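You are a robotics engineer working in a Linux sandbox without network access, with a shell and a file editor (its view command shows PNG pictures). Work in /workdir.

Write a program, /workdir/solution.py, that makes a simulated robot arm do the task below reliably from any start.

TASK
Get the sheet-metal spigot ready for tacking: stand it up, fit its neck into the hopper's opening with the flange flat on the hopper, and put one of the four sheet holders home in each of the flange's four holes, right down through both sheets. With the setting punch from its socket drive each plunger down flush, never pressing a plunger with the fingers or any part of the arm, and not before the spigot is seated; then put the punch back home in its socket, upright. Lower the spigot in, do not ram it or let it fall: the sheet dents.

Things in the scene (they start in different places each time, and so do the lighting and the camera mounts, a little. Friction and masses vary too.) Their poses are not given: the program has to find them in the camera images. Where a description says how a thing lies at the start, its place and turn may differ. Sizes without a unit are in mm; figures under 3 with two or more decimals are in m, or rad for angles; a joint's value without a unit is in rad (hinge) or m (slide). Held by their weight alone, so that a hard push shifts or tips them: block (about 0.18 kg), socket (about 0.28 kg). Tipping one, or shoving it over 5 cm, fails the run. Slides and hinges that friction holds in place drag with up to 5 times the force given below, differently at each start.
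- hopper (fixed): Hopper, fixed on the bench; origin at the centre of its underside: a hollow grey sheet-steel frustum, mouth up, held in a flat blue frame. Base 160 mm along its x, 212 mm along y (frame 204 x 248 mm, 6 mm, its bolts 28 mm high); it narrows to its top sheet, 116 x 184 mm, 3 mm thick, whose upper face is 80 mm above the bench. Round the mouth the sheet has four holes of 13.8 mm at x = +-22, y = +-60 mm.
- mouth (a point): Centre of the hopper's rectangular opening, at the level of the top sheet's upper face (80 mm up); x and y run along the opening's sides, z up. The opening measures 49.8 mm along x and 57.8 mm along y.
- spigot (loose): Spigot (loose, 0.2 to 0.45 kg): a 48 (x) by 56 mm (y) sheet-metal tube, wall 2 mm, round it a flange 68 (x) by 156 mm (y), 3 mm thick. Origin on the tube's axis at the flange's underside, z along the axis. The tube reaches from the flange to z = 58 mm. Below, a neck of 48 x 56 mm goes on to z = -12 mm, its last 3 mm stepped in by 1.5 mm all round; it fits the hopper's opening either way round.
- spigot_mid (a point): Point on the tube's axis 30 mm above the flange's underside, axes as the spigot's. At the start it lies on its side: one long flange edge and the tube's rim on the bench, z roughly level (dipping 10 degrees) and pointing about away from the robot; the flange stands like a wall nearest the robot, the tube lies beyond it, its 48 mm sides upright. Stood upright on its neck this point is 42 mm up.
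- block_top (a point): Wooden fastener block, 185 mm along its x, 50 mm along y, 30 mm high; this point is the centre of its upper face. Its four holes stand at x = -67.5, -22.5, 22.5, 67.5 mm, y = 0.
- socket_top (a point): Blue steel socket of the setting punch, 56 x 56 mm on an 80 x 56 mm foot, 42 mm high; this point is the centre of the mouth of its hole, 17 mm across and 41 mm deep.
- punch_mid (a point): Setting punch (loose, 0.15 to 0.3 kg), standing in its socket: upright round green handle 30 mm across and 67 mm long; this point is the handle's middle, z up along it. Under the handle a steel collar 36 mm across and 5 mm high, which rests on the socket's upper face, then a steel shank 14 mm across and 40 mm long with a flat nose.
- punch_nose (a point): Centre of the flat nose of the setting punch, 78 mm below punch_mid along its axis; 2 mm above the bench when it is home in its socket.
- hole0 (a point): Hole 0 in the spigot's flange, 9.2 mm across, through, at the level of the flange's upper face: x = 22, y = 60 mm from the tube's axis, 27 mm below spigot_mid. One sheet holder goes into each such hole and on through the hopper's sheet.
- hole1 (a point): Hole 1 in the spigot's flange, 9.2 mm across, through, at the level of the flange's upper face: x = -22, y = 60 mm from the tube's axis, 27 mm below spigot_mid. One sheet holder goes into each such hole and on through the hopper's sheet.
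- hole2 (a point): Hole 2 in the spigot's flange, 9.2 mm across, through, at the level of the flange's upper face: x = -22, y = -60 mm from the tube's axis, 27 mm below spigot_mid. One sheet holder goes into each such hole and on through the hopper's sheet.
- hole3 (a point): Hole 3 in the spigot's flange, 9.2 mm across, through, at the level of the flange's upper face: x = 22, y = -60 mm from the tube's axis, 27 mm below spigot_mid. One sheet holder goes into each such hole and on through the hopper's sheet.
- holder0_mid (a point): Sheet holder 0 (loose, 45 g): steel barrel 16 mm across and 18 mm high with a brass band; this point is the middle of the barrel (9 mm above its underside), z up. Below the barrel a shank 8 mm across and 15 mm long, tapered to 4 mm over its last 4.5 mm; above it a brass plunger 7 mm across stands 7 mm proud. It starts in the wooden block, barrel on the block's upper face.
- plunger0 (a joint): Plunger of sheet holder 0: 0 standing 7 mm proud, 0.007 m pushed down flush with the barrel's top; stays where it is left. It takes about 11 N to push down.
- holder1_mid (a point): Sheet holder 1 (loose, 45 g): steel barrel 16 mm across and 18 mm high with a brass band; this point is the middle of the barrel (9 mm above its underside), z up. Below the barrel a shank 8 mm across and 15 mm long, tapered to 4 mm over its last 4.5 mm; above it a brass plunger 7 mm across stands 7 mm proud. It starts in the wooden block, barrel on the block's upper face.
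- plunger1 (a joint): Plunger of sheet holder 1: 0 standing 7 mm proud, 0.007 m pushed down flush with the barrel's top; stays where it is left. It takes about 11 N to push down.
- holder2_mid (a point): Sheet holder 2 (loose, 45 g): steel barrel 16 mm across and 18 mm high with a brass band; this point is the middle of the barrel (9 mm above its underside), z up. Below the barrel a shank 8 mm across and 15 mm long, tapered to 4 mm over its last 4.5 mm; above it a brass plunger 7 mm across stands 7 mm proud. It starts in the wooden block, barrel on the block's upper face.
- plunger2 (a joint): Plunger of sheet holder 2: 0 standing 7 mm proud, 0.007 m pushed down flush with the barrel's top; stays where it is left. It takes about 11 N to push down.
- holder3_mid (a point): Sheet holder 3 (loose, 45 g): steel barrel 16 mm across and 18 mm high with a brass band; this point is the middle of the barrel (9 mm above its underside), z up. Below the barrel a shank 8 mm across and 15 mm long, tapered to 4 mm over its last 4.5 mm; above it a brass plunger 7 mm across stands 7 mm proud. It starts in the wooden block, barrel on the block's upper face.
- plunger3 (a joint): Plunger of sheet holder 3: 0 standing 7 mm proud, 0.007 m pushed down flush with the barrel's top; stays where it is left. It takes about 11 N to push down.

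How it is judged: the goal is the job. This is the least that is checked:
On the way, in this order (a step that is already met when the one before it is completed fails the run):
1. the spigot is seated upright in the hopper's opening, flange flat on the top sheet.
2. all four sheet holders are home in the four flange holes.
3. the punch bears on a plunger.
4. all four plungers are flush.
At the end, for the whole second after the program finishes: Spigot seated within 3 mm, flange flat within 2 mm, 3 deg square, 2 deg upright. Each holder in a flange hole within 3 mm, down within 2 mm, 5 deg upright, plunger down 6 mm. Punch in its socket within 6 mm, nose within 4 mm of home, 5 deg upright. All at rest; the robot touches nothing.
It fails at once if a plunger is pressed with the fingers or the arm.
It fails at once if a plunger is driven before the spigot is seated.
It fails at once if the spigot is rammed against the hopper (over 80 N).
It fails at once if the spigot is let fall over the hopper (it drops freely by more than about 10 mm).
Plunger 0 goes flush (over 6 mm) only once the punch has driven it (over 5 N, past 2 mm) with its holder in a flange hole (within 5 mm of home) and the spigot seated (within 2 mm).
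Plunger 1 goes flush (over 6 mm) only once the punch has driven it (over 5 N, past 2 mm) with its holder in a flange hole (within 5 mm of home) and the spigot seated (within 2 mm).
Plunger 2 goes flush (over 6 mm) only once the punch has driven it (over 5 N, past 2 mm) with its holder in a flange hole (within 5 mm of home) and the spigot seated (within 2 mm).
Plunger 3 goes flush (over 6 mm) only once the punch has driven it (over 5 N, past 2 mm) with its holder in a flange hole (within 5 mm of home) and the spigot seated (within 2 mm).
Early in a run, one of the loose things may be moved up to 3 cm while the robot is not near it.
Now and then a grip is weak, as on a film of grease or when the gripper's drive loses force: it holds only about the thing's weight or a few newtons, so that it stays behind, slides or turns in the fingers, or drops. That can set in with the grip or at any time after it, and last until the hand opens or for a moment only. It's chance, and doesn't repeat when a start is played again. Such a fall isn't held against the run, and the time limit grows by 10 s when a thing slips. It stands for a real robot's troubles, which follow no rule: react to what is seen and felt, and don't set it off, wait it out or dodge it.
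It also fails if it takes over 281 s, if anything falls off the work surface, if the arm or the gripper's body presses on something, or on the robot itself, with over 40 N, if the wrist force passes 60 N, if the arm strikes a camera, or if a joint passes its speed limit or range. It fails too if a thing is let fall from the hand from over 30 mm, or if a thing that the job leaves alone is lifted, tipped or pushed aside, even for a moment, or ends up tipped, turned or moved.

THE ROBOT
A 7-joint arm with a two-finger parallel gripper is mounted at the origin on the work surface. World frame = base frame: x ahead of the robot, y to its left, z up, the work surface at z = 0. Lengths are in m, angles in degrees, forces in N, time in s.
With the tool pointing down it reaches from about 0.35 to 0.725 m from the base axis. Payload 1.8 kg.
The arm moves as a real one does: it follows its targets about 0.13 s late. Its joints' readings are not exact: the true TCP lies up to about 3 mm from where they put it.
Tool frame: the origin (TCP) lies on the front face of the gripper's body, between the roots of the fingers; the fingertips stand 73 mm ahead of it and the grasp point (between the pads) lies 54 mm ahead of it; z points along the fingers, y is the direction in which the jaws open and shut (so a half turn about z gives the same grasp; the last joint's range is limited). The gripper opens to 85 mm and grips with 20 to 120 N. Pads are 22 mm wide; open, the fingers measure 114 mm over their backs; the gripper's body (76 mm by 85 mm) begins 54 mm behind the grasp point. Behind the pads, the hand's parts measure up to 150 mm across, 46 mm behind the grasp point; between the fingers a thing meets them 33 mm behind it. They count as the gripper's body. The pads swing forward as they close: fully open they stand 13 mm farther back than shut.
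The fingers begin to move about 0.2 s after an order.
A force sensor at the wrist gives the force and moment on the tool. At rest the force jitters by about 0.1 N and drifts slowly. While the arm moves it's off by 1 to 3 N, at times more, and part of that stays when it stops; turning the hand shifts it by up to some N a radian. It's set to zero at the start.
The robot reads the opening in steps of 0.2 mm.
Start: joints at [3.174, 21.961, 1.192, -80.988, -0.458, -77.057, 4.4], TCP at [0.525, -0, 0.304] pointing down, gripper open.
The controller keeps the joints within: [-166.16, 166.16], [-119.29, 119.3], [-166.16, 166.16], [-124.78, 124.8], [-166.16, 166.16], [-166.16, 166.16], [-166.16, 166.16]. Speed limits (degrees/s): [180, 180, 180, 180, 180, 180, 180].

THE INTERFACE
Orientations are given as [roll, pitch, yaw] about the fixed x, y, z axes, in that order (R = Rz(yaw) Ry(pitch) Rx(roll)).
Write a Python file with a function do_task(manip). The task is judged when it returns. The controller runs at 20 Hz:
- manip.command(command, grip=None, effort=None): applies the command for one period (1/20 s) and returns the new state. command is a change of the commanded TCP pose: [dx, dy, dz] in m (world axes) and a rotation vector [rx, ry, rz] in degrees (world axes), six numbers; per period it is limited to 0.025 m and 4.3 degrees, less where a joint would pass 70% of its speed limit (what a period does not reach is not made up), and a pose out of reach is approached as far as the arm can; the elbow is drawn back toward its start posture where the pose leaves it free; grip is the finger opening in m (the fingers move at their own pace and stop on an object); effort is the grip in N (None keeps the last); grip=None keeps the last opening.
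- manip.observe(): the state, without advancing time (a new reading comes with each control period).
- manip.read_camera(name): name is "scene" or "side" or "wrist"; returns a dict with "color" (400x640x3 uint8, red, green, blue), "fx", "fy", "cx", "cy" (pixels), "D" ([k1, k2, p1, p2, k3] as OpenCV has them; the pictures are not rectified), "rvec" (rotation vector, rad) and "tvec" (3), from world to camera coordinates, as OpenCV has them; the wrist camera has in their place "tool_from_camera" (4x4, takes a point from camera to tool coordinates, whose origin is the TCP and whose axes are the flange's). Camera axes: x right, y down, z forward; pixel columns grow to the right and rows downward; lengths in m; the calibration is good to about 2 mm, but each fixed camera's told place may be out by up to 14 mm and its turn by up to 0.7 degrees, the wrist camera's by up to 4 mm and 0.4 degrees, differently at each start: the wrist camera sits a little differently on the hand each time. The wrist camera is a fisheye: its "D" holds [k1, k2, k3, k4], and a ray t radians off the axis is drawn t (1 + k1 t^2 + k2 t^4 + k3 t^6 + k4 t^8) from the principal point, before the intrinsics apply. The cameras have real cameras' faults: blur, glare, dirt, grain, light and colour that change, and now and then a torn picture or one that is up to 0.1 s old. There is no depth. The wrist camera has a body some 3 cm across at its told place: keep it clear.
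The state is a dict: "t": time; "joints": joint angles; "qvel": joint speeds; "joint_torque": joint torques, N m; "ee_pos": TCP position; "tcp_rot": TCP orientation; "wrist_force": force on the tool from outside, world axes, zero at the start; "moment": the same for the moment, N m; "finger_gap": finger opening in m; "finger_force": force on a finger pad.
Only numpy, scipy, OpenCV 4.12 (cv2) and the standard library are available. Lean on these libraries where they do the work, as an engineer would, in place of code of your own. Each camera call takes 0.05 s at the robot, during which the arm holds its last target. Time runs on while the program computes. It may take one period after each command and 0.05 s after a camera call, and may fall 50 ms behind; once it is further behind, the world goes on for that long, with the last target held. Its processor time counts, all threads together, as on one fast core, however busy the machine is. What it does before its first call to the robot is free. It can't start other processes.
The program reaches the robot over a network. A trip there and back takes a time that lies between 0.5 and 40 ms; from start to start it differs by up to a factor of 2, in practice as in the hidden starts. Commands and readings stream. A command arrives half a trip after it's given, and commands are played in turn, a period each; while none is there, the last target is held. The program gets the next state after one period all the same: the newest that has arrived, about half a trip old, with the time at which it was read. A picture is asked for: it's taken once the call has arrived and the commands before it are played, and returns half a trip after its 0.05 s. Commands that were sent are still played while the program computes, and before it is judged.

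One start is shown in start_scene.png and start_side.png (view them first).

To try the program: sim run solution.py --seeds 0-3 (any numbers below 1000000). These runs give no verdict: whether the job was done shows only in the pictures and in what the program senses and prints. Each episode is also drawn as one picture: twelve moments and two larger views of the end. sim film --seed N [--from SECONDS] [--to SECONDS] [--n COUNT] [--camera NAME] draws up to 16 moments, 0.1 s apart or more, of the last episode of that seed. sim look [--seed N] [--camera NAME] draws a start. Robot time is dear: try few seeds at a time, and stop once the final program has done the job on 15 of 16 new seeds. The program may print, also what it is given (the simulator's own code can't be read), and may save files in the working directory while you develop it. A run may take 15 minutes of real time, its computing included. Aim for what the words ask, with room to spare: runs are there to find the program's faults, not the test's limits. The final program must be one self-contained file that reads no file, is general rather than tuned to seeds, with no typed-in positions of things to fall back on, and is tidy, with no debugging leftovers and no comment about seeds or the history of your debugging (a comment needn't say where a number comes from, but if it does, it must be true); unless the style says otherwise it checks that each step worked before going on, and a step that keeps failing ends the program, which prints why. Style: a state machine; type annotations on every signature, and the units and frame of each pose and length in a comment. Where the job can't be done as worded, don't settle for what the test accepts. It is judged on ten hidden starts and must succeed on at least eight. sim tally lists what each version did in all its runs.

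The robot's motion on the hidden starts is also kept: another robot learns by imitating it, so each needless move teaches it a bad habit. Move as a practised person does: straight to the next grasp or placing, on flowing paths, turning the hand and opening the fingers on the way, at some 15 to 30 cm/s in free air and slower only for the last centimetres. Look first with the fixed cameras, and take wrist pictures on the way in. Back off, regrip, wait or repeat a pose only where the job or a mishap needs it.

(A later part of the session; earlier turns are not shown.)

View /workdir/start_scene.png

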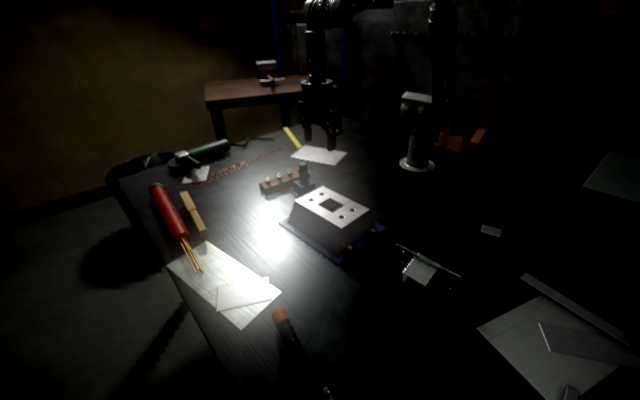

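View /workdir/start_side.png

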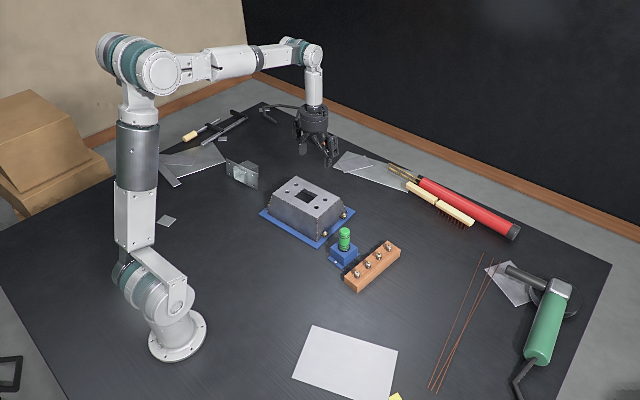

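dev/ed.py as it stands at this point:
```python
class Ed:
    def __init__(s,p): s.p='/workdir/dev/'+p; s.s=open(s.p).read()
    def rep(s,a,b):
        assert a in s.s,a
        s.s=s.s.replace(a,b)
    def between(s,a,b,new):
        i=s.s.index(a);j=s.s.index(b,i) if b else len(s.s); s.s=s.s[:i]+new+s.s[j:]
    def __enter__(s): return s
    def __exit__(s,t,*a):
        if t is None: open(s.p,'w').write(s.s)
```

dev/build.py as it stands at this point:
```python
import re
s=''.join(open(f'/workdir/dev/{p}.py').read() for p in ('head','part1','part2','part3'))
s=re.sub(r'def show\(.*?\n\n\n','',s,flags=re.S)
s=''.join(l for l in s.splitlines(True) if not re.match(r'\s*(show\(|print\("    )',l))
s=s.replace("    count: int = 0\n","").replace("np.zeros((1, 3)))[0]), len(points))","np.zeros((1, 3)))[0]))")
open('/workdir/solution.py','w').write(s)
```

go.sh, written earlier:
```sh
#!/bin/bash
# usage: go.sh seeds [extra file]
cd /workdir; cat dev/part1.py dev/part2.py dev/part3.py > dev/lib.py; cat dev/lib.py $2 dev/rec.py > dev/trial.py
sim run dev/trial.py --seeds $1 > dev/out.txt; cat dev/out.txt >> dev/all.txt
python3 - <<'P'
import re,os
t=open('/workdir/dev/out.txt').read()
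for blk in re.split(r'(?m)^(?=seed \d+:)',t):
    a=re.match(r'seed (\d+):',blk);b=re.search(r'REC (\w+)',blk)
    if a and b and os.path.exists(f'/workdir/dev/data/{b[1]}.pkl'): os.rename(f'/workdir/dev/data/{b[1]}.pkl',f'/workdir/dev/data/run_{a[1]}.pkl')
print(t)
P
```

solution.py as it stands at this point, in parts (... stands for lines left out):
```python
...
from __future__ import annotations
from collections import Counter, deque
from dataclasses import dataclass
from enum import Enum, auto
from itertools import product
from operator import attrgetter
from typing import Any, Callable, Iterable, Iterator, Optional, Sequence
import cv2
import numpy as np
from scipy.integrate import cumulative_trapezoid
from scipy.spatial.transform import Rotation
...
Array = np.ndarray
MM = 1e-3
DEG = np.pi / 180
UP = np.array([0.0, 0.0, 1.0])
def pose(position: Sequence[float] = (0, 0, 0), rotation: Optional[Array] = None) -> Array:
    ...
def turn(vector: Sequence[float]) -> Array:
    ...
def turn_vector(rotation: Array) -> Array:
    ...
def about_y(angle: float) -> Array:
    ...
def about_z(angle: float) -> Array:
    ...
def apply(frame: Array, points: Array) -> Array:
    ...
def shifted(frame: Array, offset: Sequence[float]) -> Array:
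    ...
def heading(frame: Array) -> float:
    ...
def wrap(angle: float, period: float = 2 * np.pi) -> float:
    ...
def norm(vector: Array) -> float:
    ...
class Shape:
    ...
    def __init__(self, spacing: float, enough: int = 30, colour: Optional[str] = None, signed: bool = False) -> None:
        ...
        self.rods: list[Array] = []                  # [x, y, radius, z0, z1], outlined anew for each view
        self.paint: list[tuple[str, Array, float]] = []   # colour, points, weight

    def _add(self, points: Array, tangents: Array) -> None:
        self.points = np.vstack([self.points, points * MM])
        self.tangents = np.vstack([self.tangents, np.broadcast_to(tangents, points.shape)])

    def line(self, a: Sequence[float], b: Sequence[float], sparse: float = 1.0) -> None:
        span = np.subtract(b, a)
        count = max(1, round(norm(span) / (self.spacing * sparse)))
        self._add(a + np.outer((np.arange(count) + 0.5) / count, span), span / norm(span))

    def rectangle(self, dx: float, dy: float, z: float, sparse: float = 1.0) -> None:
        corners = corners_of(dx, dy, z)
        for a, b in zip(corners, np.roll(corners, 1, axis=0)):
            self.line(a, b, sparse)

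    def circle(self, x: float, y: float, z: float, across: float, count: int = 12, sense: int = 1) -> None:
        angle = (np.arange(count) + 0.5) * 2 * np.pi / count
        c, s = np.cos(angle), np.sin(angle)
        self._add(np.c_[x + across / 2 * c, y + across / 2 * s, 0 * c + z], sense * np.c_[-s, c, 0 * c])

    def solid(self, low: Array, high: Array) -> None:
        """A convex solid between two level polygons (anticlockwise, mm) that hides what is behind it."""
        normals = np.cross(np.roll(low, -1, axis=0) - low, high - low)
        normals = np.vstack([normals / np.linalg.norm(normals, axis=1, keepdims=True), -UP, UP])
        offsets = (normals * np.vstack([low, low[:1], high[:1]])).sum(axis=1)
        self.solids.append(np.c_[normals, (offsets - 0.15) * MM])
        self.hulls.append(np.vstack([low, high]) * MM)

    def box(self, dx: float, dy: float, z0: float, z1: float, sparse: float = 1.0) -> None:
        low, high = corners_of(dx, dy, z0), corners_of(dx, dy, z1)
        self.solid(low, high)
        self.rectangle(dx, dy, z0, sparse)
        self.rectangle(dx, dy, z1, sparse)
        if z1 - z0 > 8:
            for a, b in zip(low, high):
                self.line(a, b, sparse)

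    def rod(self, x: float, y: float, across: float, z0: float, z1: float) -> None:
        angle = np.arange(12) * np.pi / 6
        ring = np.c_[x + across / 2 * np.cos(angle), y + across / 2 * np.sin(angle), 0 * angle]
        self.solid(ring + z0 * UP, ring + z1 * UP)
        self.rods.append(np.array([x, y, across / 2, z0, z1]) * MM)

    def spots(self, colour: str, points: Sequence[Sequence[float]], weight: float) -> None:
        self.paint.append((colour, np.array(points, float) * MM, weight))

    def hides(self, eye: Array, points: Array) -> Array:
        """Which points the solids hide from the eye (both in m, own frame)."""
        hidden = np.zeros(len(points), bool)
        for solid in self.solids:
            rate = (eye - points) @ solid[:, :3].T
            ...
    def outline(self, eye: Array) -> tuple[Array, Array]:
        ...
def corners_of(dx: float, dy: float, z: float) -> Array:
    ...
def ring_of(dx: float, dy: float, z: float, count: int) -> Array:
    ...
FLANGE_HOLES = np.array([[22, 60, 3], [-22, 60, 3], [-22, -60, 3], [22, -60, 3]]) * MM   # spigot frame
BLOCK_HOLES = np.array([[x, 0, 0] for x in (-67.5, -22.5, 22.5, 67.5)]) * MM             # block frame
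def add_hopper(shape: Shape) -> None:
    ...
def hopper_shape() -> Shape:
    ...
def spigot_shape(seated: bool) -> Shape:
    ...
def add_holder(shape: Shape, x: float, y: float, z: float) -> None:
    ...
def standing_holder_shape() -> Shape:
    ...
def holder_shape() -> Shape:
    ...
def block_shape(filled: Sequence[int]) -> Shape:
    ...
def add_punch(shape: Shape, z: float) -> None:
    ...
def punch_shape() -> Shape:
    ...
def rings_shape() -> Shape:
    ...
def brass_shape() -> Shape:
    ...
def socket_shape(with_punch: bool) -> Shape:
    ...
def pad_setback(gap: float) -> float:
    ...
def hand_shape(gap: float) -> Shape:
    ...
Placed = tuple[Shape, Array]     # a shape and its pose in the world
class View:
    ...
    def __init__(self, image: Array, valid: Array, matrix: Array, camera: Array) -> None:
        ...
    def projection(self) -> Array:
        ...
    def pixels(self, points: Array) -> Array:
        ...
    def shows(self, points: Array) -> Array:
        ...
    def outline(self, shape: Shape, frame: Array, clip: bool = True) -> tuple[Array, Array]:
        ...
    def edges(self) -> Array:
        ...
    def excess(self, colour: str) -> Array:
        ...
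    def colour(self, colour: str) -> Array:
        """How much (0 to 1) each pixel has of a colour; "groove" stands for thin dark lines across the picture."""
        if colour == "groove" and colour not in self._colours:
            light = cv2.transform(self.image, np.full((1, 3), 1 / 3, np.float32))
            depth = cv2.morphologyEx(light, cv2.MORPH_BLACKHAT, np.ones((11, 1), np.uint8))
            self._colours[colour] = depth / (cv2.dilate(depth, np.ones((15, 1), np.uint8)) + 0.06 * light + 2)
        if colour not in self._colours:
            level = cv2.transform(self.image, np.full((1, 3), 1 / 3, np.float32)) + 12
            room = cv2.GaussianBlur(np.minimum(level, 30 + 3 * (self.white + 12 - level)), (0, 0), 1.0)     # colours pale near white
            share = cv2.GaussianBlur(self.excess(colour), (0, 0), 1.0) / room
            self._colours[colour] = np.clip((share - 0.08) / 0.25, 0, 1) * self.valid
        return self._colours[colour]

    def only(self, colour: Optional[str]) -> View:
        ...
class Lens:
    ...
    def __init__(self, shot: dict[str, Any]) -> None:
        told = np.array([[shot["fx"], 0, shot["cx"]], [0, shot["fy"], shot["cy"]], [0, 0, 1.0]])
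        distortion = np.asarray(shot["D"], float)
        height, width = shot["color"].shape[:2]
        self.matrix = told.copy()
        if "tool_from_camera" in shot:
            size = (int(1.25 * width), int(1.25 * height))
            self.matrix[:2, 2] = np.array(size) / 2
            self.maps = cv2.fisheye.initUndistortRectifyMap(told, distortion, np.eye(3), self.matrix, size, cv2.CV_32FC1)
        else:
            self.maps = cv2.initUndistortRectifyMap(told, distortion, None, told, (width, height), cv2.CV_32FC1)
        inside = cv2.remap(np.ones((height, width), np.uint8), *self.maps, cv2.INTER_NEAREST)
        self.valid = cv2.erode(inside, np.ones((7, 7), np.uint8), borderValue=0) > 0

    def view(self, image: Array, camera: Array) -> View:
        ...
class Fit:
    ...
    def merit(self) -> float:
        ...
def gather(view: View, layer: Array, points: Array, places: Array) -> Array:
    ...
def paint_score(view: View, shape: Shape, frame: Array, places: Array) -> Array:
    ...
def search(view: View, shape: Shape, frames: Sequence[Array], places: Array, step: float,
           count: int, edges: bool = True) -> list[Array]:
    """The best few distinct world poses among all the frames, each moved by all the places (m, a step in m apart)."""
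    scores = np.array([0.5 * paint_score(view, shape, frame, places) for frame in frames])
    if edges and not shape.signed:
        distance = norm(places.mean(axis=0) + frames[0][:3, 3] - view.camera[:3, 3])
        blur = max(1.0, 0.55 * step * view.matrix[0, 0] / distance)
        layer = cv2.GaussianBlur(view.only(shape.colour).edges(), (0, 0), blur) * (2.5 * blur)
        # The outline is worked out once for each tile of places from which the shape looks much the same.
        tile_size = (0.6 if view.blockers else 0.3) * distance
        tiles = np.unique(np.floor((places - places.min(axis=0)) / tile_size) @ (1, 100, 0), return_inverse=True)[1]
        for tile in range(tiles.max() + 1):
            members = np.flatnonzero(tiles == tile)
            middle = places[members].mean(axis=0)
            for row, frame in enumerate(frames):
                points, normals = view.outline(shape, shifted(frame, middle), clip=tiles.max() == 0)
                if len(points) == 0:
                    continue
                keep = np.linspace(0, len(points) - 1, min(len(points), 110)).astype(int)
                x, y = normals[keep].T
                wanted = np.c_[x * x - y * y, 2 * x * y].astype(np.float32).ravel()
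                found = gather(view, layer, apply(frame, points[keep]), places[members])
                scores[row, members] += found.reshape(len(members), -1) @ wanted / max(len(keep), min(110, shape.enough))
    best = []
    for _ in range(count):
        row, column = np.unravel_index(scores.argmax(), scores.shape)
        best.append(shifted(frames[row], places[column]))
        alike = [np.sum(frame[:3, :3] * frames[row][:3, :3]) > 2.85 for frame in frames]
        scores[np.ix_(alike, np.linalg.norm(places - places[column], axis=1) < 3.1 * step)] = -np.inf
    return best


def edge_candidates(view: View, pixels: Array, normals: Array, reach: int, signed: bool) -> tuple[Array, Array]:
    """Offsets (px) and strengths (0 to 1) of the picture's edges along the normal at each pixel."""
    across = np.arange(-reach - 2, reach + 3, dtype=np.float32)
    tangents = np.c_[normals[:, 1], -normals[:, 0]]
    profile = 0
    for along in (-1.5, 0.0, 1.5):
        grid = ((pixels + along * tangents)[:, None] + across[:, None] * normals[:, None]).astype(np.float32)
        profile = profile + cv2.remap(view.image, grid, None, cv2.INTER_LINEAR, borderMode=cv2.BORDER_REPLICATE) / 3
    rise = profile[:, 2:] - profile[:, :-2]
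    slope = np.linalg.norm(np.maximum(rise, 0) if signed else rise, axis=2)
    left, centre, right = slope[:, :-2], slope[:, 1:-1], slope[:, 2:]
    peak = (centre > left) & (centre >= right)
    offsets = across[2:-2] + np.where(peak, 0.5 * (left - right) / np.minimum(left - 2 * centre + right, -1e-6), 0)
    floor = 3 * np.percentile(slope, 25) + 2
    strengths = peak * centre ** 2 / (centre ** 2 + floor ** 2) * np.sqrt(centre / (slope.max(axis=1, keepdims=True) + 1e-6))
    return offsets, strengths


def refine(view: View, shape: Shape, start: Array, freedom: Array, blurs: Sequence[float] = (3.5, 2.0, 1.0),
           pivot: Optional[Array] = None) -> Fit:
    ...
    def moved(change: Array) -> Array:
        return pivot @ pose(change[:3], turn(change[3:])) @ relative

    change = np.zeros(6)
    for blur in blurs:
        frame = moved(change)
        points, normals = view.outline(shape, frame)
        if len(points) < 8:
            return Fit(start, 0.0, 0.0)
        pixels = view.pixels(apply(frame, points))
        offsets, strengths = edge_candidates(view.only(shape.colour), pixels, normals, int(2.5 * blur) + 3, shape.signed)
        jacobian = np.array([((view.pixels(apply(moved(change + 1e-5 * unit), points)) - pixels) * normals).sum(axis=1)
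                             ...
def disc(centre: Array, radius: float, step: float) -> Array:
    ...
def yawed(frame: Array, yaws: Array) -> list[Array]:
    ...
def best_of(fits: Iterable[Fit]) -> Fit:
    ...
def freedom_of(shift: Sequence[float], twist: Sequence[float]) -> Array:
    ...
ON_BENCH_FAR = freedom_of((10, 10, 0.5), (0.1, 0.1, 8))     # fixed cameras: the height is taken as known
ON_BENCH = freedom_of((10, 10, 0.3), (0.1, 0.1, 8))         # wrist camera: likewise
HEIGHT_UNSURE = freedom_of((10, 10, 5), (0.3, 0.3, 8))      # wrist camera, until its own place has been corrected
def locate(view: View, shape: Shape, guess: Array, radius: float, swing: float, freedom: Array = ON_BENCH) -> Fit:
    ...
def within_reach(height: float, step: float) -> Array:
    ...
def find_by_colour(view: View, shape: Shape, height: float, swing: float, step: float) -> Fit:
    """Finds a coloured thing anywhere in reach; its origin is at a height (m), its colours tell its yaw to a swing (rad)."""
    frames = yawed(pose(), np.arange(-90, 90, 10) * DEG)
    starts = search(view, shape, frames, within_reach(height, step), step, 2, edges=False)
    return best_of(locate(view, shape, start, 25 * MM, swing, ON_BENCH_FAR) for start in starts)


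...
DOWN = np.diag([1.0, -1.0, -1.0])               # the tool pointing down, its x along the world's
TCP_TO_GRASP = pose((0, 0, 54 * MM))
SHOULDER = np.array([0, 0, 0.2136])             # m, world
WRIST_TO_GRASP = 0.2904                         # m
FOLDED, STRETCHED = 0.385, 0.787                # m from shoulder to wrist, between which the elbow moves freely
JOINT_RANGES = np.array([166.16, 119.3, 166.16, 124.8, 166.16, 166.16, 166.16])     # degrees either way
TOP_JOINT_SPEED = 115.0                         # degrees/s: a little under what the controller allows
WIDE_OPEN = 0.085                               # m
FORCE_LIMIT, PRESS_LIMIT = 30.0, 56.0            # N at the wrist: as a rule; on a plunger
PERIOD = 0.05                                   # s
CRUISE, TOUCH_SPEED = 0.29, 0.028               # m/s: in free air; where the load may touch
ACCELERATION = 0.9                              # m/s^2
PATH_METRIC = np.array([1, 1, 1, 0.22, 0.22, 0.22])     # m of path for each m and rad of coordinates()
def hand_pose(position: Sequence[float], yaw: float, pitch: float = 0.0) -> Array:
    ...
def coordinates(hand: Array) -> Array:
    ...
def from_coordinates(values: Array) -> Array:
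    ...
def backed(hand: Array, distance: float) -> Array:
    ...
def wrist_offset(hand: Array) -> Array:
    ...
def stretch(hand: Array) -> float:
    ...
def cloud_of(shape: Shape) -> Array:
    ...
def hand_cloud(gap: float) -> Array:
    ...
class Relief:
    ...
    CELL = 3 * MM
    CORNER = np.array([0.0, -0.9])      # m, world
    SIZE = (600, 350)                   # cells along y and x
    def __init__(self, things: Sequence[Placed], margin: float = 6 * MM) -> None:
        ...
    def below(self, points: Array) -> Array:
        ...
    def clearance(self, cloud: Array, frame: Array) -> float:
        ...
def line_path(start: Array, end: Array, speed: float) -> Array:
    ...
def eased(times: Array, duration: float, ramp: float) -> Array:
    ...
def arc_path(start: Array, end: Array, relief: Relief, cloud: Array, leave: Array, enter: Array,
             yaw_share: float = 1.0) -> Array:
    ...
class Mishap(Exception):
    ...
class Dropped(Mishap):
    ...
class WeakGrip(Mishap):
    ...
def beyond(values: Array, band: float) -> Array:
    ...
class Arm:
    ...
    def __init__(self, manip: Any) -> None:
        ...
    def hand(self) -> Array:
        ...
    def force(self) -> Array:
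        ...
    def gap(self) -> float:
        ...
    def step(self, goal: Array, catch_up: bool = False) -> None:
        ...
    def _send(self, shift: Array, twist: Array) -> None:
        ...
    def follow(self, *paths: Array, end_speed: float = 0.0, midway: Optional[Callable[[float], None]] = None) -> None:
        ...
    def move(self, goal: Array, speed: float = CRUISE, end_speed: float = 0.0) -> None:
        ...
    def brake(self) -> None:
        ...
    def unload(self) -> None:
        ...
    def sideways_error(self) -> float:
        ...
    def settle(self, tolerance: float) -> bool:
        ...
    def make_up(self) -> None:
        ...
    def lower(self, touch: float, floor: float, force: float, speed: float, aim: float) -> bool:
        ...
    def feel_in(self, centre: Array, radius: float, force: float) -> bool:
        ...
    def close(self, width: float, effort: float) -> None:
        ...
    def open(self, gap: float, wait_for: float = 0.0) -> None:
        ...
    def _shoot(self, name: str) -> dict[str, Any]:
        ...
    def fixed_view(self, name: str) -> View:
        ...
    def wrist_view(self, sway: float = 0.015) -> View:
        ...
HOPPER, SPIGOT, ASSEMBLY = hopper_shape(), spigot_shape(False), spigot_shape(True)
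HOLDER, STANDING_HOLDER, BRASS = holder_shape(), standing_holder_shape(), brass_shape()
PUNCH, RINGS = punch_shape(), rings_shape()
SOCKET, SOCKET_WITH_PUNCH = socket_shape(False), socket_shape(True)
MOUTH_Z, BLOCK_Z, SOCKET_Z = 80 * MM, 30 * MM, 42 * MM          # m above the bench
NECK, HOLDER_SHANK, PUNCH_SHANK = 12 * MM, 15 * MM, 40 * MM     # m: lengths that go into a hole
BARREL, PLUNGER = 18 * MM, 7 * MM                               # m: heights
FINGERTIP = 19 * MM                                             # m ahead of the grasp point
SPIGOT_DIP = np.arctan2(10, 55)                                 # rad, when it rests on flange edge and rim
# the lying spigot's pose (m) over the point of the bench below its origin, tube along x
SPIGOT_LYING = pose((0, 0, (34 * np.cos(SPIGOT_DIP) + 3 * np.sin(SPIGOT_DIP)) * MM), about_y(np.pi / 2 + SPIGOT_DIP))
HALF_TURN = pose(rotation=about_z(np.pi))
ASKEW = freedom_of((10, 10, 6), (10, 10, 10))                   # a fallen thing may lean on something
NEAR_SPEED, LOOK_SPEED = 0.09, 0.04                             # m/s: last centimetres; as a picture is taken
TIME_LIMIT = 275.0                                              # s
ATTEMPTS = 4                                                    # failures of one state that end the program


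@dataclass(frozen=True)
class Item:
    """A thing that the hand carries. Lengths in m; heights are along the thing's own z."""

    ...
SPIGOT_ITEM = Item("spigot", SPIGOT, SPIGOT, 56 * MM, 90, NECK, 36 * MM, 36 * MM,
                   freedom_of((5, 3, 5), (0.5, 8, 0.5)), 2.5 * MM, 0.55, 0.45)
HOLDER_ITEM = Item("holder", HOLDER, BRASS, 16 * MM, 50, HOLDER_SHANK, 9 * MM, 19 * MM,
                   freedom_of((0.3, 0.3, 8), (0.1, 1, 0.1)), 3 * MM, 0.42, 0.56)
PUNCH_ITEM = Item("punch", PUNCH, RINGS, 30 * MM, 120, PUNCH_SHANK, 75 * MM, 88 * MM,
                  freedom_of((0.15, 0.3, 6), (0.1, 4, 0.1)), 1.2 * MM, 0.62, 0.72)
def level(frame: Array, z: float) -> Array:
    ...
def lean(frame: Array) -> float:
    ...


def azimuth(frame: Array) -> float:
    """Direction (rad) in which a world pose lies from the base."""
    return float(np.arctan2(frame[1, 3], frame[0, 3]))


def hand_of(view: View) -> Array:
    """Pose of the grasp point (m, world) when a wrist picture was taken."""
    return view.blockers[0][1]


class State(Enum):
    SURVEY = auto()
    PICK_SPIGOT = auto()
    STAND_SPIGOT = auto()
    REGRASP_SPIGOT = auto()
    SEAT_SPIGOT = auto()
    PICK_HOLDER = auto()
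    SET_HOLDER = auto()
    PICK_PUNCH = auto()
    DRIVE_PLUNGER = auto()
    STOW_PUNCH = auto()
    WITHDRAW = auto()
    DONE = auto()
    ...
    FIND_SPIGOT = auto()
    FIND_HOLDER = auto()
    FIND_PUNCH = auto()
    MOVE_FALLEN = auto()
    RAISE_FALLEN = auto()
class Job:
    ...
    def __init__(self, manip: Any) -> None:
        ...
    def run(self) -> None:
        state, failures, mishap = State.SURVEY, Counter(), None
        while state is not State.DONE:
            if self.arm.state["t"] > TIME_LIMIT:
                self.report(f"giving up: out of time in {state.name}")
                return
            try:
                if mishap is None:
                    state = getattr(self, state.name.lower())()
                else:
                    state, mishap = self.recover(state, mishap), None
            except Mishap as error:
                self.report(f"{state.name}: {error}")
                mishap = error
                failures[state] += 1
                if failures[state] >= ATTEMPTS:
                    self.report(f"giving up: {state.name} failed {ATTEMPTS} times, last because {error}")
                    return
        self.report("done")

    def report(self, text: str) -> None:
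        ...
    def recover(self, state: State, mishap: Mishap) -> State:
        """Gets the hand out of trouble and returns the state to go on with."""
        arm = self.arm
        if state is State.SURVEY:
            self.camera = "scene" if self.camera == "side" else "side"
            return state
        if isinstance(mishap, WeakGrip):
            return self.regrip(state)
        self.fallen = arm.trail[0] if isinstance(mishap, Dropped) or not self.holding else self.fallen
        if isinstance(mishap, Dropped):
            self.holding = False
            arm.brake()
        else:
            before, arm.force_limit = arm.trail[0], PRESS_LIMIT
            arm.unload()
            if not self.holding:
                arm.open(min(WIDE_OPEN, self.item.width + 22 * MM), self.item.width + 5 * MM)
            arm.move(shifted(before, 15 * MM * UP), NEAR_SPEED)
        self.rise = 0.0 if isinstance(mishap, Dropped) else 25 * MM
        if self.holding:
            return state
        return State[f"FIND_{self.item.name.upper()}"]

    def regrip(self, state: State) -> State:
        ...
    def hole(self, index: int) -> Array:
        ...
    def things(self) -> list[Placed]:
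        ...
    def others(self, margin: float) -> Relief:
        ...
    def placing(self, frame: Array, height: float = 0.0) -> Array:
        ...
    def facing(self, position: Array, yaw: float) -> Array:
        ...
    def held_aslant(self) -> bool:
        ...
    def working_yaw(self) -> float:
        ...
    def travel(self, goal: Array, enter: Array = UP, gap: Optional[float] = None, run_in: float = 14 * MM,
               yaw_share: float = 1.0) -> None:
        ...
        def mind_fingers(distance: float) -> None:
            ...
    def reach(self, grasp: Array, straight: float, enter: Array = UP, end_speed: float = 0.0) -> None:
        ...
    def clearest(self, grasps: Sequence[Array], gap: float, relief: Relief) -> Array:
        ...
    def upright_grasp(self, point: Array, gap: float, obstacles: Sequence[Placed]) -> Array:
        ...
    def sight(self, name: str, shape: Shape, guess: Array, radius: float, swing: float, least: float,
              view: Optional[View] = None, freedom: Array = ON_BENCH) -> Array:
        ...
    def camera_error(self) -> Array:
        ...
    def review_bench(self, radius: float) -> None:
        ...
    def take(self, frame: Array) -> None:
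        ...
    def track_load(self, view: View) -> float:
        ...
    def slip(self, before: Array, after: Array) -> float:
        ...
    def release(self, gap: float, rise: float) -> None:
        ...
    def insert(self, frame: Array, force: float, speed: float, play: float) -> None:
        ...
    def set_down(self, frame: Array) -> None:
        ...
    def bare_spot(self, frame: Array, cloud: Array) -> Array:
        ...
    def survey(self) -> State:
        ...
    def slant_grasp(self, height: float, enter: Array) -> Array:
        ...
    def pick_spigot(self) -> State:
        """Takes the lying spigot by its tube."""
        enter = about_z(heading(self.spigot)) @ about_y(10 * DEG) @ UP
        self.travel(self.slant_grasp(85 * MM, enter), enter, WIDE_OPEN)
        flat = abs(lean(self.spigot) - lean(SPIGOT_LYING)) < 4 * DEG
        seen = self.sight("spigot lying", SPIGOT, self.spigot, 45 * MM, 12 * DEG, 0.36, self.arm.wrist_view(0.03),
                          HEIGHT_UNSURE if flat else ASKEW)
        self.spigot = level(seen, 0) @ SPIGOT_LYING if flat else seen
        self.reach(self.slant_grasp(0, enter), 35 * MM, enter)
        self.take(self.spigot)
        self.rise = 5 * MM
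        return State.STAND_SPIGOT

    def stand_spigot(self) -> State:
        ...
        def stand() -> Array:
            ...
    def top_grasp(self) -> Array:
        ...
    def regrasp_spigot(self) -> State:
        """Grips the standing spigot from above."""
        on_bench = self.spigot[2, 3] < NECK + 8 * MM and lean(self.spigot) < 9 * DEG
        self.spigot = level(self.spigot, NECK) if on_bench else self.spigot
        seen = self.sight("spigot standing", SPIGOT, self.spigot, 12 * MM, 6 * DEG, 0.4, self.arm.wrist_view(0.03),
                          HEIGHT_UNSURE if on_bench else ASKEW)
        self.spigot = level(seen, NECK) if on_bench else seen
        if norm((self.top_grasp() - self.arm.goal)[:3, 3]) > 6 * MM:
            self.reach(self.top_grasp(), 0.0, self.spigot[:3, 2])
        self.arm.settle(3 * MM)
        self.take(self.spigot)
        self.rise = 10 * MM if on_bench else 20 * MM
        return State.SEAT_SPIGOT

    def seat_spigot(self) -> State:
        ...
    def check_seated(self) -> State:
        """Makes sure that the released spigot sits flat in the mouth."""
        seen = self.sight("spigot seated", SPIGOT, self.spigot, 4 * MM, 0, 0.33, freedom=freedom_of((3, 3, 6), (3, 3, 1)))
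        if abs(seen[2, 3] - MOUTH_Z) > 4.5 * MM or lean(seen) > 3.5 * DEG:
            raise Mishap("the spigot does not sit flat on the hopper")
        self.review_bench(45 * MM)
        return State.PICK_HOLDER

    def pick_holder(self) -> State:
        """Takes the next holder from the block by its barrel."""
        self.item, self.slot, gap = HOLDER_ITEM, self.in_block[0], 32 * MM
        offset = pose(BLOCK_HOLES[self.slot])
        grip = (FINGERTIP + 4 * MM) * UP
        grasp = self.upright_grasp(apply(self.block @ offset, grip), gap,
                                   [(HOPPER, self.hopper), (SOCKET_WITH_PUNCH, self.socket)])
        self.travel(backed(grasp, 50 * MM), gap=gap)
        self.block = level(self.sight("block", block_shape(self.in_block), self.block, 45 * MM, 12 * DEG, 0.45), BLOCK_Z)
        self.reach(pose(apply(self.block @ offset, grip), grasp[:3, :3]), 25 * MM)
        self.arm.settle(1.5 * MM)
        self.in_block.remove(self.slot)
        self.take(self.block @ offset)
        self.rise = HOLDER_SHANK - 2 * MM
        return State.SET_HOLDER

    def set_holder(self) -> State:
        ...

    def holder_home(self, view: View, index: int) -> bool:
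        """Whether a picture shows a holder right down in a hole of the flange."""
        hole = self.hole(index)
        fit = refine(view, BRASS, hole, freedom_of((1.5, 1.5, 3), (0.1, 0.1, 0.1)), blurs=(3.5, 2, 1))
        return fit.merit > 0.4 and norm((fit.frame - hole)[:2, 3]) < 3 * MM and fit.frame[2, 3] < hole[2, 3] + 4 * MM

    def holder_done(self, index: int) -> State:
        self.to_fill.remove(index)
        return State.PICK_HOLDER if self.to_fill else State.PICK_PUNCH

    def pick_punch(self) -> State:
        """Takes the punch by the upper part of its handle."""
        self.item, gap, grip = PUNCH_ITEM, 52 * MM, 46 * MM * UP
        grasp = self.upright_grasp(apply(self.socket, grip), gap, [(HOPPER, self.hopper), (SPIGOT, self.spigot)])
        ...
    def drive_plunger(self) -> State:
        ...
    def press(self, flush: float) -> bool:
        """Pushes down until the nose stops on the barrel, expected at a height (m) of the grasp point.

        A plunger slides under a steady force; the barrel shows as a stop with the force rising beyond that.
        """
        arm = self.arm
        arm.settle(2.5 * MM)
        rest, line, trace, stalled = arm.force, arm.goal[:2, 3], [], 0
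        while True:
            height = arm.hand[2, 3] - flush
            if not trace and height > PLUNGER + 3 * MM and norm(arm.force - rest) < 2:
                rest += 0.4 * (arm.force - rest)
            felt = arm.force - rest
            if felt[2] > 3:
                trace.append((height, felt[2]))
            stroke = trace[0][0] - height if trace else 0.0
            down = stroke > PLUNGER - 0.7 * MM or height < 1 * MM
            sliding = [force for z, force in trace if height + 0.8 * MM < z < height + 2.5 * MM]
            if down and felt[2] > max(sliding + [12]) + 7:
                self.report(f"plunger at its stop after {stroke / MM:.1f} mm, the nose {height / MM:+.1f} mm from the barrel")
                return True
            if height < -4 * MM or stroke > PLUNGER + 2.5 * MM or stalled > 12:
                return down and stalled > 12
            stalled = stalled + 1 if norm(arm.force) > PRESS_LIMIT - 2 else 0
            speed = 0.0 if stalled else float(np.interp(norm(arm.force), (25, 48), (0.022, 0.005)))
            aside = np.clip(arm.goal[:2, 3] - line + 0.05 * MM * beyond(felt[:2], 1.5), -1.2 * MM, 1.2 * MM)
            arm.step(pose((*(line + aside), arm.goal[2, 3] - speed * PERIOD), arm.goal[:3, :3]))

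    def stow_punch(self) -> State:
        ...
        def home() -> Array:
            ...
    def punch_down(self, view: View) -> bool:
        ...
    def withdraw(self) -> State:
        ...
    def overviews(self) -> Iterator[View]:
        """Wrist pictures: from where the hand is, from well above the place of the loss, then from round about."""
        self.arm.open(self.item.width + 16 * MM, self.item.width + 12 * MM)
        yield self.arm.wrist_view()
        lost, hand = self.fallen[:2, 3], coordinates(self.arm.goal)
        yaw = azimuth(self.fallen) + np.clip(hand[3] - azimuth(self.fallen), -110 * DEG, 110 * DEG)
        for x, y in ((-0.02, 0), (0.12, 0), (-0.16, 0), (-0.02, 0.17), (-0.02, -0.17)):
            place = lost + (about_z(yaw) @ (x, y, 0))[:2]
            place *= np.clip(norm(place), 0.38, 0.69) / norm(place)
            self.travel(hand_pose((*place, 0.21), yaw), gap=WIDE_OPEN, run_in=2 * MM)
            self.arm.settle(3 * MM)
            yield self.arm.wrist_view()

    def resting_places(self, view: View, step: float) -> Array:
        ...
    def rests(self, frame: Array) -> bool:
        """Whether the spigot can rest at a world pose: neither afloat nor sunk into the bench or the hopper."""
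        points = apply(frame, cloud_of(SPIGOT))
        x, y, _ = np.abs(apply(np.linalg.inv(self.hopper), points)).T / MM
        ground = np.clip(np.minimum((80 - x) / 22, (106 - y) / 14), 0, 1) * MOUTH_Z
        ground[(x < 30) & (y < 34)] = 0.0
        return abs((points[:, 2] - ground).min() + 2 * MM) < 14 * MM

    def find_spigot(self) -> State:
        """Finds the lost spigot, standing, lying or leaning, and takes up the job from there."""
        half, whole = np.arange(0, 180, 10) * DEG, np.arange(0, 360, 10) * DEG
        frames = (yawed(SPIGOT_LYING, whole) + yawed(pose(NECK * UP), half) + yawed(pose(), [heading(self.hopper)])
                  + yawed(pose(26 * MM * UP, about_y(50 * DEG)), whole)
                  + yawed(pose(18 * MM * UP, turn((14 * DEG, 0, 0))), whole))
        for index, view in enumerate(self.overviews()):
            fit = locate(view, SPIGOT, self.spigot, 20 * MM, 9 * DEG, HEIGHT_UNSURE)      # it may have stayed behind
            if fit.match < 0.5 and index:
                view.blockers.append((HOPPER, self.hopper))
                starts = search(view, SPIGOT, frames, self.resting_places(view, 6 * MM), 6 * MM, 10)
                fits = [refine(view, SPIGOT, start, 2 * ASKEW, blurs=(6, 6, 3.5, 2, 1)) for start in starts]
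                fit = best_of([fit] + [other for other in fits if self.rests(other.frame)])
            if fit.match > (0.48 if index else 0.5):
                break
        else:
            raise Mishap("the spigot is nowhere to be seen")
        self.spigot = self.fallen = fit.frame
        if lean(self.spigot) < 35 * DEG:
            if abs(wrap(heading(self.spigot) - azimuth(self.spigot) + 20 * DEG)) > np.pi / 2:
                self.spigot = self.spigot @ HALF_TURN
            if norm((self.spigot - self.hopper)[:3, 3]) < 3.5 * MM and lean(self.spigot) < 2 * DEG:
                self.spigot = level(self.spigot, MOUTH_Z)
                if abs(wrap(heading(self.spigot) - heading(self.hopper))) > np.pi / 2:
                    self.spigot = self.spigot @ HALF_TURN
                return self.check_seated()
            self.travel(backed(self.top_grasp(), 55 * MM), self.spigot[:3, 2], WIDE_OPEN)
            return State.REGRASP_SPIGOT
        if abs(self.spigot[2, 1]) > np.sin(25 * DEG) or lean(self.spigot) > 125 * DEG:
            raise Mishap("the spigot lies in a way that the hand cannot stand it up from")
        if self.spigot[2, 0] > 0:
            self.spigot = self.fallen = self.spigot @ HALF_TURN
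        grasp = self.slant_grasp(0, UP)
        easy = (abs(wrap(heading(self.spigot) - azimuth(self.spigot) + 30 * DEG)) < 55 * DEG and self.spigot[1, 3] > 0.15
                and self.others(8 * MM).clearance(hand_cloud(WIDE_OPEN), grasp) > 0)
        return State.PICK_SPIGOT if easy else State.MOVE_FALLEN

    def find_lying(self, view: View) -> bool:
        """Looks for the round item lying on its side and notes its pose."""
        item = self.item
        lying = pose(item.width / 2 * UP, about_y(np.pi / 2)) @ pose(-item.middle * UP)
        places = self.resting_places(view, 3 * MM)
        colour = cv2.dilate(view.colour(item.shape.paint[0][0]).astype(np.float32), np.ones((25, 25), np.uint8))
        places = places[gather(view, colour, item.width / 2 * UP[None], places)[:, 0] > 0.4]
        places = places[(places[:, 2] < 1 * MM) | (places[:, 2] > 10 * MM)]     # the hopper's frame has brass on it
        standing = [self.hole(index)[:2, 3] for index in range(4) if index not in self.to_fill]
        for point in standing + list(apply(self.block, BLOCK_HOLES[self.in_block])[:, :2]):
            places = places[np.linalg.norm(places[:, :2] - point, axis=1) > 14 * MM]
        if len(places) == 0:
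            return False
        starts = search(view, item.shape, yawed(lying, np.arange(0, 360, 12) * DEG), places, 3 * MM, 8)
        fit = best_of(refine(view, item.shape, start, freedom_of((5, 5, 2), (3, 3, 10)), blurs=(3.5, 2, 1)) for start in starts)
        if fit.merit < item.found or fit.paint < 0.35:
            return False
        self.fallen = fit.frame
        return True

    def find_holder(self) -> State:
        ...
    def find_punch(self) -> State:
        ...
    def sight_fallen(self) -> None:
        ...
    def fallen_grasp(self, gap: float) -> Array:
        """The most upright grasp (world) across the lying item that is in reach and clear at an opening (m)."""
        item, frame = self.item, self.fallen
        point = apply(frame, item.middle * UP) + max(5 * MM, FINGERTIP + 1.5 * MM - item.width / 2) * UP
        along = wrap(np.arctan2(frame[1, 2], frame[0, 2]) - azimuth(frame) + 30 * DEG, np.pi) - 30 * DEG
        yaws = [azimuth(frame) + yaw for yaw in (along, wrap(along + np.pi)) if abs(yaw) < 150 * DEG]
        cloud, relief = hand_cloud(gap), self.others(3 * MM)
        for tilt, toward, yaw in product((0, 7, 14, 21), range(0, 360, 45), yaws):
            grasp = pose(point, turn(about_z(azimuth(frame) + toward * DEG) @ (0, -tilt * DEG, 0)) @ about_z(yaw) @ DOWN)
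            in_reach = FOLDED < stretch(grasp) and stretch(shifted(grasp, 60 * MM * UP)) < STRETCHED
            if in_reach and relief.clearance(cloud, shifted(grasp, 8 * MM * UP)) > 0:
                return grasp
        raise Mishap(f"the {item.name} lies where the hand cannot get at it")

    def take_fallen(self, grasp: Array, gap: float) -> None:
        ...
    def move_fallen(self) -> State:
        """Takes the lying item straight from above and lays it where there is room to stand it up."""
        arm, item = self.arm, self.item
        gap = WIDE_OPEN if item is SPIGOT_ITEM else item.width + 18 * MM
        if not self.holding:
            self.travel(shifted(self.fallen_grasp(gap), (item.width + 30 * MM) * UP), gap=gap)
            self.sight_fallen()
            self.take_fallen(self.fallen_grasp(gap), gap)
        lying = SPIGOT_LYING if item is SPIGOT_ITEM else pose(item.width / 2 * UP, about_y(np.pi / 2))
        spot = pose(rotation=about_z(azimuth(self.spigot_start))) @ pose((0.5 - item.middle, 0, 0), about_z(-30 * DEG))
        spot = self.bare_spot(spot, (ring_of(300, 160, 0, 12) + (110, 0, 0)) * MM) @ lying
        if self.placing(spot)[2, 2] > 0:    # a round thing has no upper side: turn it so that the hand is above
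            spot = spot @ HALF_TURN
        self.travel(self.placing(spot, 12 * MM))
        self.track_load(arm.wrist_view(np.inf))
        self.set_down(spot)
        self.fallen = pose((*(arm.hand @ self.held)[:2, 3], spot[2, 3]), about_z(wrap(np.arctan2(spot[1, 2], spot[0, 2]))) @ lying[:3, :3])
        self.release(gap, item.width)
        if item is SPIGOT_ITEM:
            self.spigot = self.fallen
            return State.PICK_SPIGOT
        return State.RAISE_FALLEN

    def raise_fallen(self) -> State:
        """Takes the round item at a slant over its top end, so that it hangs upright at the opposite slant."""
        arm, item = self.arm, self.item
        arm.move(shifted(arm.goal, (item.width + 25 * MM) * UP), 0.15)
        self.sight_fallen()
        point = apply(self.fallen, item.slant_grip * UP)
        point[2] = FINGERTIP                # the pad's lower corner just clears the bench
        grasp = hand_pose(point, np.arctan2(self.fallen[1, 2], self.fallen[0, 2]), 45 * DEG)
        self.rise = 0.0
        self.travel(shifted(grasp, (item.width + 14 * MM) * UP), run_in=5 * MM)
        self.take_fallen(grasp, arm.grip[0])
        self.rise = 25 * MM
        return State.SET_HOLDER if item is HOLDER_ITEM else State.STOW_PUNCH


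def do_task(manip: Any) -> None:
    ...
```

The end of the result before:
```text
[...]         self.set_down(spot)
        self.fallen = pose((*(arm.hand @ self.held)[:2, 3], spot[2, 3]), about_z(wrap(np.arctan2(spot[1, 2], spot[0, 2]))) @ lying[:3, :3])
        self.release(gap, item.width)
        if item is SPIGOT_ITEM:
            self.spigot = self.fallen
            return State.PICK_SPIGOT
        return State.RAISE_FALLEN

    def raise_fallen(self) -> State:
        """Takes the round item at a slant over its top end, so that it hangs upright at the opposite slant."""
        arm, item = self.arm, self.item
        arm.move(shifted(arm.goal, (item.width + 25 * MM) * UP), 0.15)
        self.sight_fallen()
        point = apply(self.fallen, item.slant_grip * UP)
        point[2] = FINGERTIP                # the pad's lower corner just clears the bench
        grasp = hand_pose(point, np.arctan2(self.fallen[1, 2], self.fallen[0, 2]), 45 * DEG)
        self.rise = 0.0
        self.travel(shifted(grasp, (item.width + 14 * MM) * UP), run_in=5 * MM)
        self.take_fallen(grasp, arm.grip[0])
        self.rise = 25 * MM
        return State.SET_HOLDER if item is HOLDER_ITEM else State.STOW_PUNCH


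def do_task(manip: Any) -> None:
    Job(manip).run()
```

```bash
cd /workdir/dev && python3 - <<'E'
from ed import Ed
with Ed('part1.py') as e:
    e.rep('''            room = cv2.GaussianBlur(np.minimum(level, 30 + 3 * (self.white + 12 - level)), (0, 0), 1.0)     # colours pale near white
            share = cv2.GaussianBlur(self.excess(colour), (0, 0), 1.0) / room
''','''            room = np.minimum(level, 30 + 3 * (self.white + 12 - level))        # colours pale near white
            share = cv2.GaussianBlur(self.excess(colour), (0, 0), 1.0) / cv2.GaussianBlur(room, (0, 0), 1.0)
''')
    e.rep("np.eye(3), self.matrix, size, cv2.CV_32FC1)","np.eye(3), self.matrix, size,\n                                                            cv2.CV_32FC1)")
    e.rep('''                scores[row, members] += found.reshape(len(members), -1) @ wanted / max(len(keep), min(110, shape.enough))
''','''                scores[row, members] += found.reshape(len(members), -1) @ wanted / max(len(keep), shape.enough)
''')
    e.rep('''    strengths = peak * centre ** 2 / (centre ** 2 + floor ** 2) * np.sqrt(centre / (slope.max(axis=1, keepdims=True) + 1e-6))
    return offsets, strengths
''','''    steepest = slope.max(axis=1, keepdims=True) + 1e-6
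    return offsets, peak * centre ** 2 / (centre ** 2 + floor ** 2) * np.sqrt(centre / steepest)
''')
    e.rep('''        offsets, strengths = edge_candidates(view.only(shape.colour), pixels, normals, int(2.5 * blur) + 3, shape.signed)
''','''        reach = int(2.5 * blur) + 3
        offsets, strengths = edge_candidates(view.only(shape.colour), pixels, normals, reach, shape.signed)
''')
    e.rep('''"""Finds a coloured thing anywhere in reach; its origin is at a height (m), its colours tell its yaw to a swing (rad)."""''',
          '''"""Finds a coloured thing anywhere in reach, on a grid with a step (m).

    Its origin is at a height (m) over the bench; its colours alone tell its yaw to within a swing (rad).
    """''')
    e.rep('''    def line(self, a: Sequence[float], b: Sequence[float], sparse: float = 1.0) -> None:
''','''    def line(self, a: Sequence[float], b: Sequence[float], sparse: float = 1.0) -> None:
        """A straight edge from a to b (mm), its samples `sparse` times as far apart as usual."""
''')
    e.rep('''    def rectangle(self, dx: float, dy: float, z: float, sparse: float = 1.0) -> None:
''','''    def rectangle(self, dx: float, dy: float, z: float, sparse: float = 1.0) -> None:
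        """The edges of a level rectangle (mm) centred on the z axis."""
''')
    e.rep('''count: int = 12, sense: int = 1) -> None:
''','''count: int = 12, sense: int = 1) -> None:
        """A level circular edge (mm) of a count of samples, running anticlockwise for a positive sense."""
''')
    e.rep('''z0: float, z1: float, sparse: float = 1.0) -> None:
''','''z0: float, z1: float, sparse: float = 1.0) -> None:
        """A solid box (mm) centred on the z axis, with its edges."""
''')
    e.rep('''across: float, z0: float, z1: float) -> None:
''','''across: float, z0: float, z1: float) -> None:
        """A solid upright cylinder (mm), with its two sides as edges."""
''')
    e.rep('''points: Sequence[Sequence[float]], weight: float) -> None:
''','''points: Sequence[Sequence[float]], weight: float) -> None:
        """Points (mm) that have a colour, or with a negative weight that lack it."""
''')
with Ed('part3.py') as e:
    e.rep('''                failures[state] += 1
                if failures[state] >= ATTEMPTS:''','''                step = (state, len(self.to_fill), len(self.to_drive))
                failures[step] += 1
                if failures[step] >= ATTEMPTS:''')
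    e.rep("ATTEMPTS = 4                                                    # failures of one state that","ATTEMPTS = 5                                                    # failures of one step that")
    e.rep('''        self.fallen = arm.trail[0] if isinstance(mishap, Dropped) or not self.holding else self.fallen
        if isinstance(mishap, Dropped):
            self.holding = False
            arm.brake()
        else:
            before, arm.force_limit = arm.trail[0], PRESS_LIMIT
''','''        before = self.fallen = arm.trail[0]
        if isinstance(mishap, Dropped):
            self.holding, self.rise = False, 0.0
            arm.brake()
        else:
            arm.force_limit, self.rise = PRESS_LIMIT, 25 * MM
''')
    e.rep('''        self.rise = 0.0 if isinstance(mishap, Dropped) else 25 * MM
        if self.holding:
            return state
        return State[f"FIND_{self.item.name.upper()}"]''','''        return state if self.holding else State[f"FIND_{self.item.name.upper()}"]''')
    e.rep('"spigot lying"','"lying spigot"'); e.rep('"spigot standing"','"standing spigot"')
    e.rep('''        seen = self.sight("spigot seated", SPIGOT, self.spigot, 4 * MM, 0, 0.33, freedom=freedom_of((3, 3, 6), (3, 3, 1)))''',
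          '''        freedom = freedom_of((3, 3, 6), (3, 3, 1))
        seen = self.sight("seated spigot", SPIGOT, self.spigot, 4 * MM, 0, 0.33, freedom=freedom)''')
    e.rep('''        self.block = level(self.sight("block", block_shape(self.in_block), self.block, 45 * MM, 12 * DEG, 0.45), BLOCK_Z)''',
          '''        seen = self.sight("block", block_shape(self.in_block), self.block, 45 * MM, 12 * DEG, 0.45)
        self.block = level(seen, BLOCK_Z)''')
    e.rep('''f"plunger at its stop after {stroke / MM:.1f} mm, the nose {height / MM:+.1f} mm from the barrel"''','''f"plunger stopped after {stroke / MM:.1f} mm, {height / MM:+.1f} mm from flush"''')
    e.rep('''        easy = (abs(wrap(heading(self.spigot) - azimuth(self.spigot) + 30 * DEG)) < 55 * DEG and self.spigot[1, 3] > 0.15
                and self.others(8 * MM).clearance(hand_cloud(WIDE_OPEN), grasp) > 0)
        return State.PICK_SPIGOT if easy else State.MOVE_FALLEN''','''        points_away = abs(wrap(heading(self.spigot) - azimuth(self.spigot) + 30 * DEG)) < 55 * DEG
        near_start = norm((self.spigot - self.spigot_start)[:2, 3]) < 0.1
        clear = self.others(8 * MM).clearance(hand_cloud(WIDE_OPEN), grasp) > 0
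        return State.PICK_SPIGOT if points_away and near_start and clear else State.MOVE_FALLEN''')
    e.rep('''        fit = best_of(refine(view, item.shape, start, freedom_of((5, 5, 2), (3, 3, 10)), blurs=(3.5, 2, 1)) for start in starts)''',
          '''        fit = best_of(refine(view, item.shape, start, freedom_of((5, 5, 2), (3, 3, 10))) for start in starts)''')
    e.rep('''            grasp = pose(point, turn(about_z(azimuth(frame) + toward * DEG) @ (0, -tilt * DEG, 0)) @ about_z(yaw) @ DOWN)''',
          '''            tilting = turn(about_z(azimuth(frame) + toward * DEG) @ (0, -tilt * DEG, 0))
            grasp = pose(point, tilting @ about_z(yaw) @ DOWN)''')
    e.rep('''        self.fallen = pose((*(arm.hand @ self.held)[:2, 3], spot[2, 3]), about_z(wrap(np.arctan2(spot[1, 2], spot[0, 2]))) @ lying[:3, :3])''',
          '''        self.fallen = pose((*(arm.hand @ self.held)[:2, 3], 0), about_z(bearing(spot))) @ lying''')
    e.rep("np.arctan2(self.fallen[1, 2], self.fallen[0, 2])","bearing(self.fallen)")
    e.rep("np.arctan2(frame[1, 2], frame[0, 2]) - azimuth","bearing(frame) - azimuth")
    e.rep('''def hand_of(''','''def bearing(frame: Array) -> float:
    """Direction (rad) in which the z axis of a lying thing points, from its world pose."""
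    return float(np.arctan2(frame[1, 2], frame[0, 2]))


def hand_of(''')
    e.rep('''            if fit.match > (0.48 if index else 0.5):''','''            if fit.match >= 0.5:''')
    e.rep('''    def holder_done(self, index: int) -> State:
''','''    def holder_done(self, index: int) -> State:
        """Ticks off a hole of the flange."""
''')
    e.rep('''        spot = pose(rotation=about_z(azimuth(self.spigot_start))) @''','''        # half a metre from the base, toward where the spigot lay at first
        spot = pose(rotation=about_z(azimuth(self.spigot_start))) @''')
    e.rep('''        x, y, _ = np.abs(apply(np.linalg.inv(self.hopper), points)).T / MM
        ground = np.clip(np.minimum((80 - x) / 22, (106 - y) / 14), 0, 1) * MOUTH_Z
        ground[(x < 30) & (y < 34)] = 0.0
''','''        x, y, _ = np.abs(apply(np.linalg.inv(self.hopper), points)).T / MM      # mm, hopper frame
        ground = np.clip(np.minimum((80 - x) / 22, (106 - y) / 14), 0, 1) * MOUTH_Z
        ground[(x < 30) & (y < 34)] = 0.0       # the mouth
''')
    e.rep('''        for x, y in ((-0.02, 0), (0.12, 0), (-0.16, 0), (-0.02, 0.17), (-0.02, -0.17)):
''','''        for x, y in ((-0.02, 0), (0.12, 0), (-0.16, 0), (-0.02, 0.17), (-0.02, -0.17)):     # m, hand's axes
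''')
E
python3 build.py; cd ..; awk 'length>120{print FNR": "$0}' solution.py
cat > dev/extra.py <<'E'
_sv=Job.survey
def _sv2(self):
    _sv(self); self.fallen=self.spigot; return State.MOVE_FALLEN
Job.survey=_sv2
Job.pick_holder=lambda self: State.DONE
E
dev/go.sh 13 dev/extra.py >/dev/null; cut -c1-150 dev/out.txt | grep -v "first\|afar"
```

```text
seed 13: ran (26.82 s, 1.57 s of it while the program computed)
  peaks (forces smoothed over 0.04 s; joint_speed as a share of its limit): {'wrist_N': 11.92, 'joint_speed': 0.61}
  printed:
        0.0 SURVEY
        hopper start [10.8 -2.7  0.1] [-0. -0. -0.] m0.96 n210 p0.74
        0.7 MOVE_FALLEN
        spigot [ -8.5 -25.3  -1.5] [-0.2  0.1 -0.3] m0.66 n248 p0.00
        spigot [0.3 0.4 3. ] [ 0.1 -0.  -0. ] m0.66 n250 p0.00
        spigot [-0.4 -0.3 -2.2] [-0.1 -0.   0. ] m0.64 n241 p0.00
        spigot [-0.   0.  -0.1] [ 0.1 -0.  -0. ] m0.63 n244 p0.00
        taken [-1.1 -2.9  1.1] [-0.1 -0.  -0.4] m0.47 n73 p0.00
        load [-0.1 -0.1 -0.7] [-0.1 -0.4 -0.1] m0.50 n74 p0.00
        set down [344.18 311.37  33.33] [  42.   32.    3. -104.   -2.  -44.   34.]
        9.1 PICK_SPIGOT
        lying spigot [ 1.5 -3.6 -1.5] [-0.2  0.1 -0.6] m0.66 n288 p0.00
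        taken [-1.2 -3.5 -0.9] [-0.2 -0.  -0.1] m0.58 n135 p0.00
        13.1 STAND_SPIGOT
        load [-0.5  0.2  0.4] [-0.4 -0.1 -0.1] m0.69 n134 p0.00
        set down [383.82 315.86  12.58] [ 90.  64. -26. -95. -40. -68. 145.]
        18.7 REGRASP_SPIGOT
        standing spigot [-0.8 -3.5  0.1] [ 0.1  0.1 -0.4] m0.66 n208 p0.00
        taken [-2.3 -2.6  0. ] [-0.2  0.2 -0.4] m0.70 n215 p0.00
        camera [-0.   -3.37  0.04]
        19.6 SEAT_SPIGOT
        load [ 0.3 -0.3 -0. ] [ 0.1 -0.7 -0.2] m0.61 n221 p0.00
        hopper [-0.3  4.1 -0.1] [0. 0. 0.] m0.80 n86 p0.38
        load [ 0.2 -0.1 -0. ] [-0.2 -0.4 -0.1] m0.67 n220 p0.00
        hopper [-0.5 -0.1  0.3] [-0. -0. -0.] m0.92 n62 p0.50
        insert 0 True [ 0.3  -0.06 -0.01]
     24.9 s  spigot in its hole at try 1, -0.0 mm from home
        seated spigot [-0.6 -0.1 -1. ] [ 0.2 -0.1 -0.7] m0.61 n221 p0.00
        25.4 PICK_HOLDER
     25.4 s  done
    REC r7341b8
seed 13 drawn, picture: /workdir/pics/film_55_13.png
1 run
```

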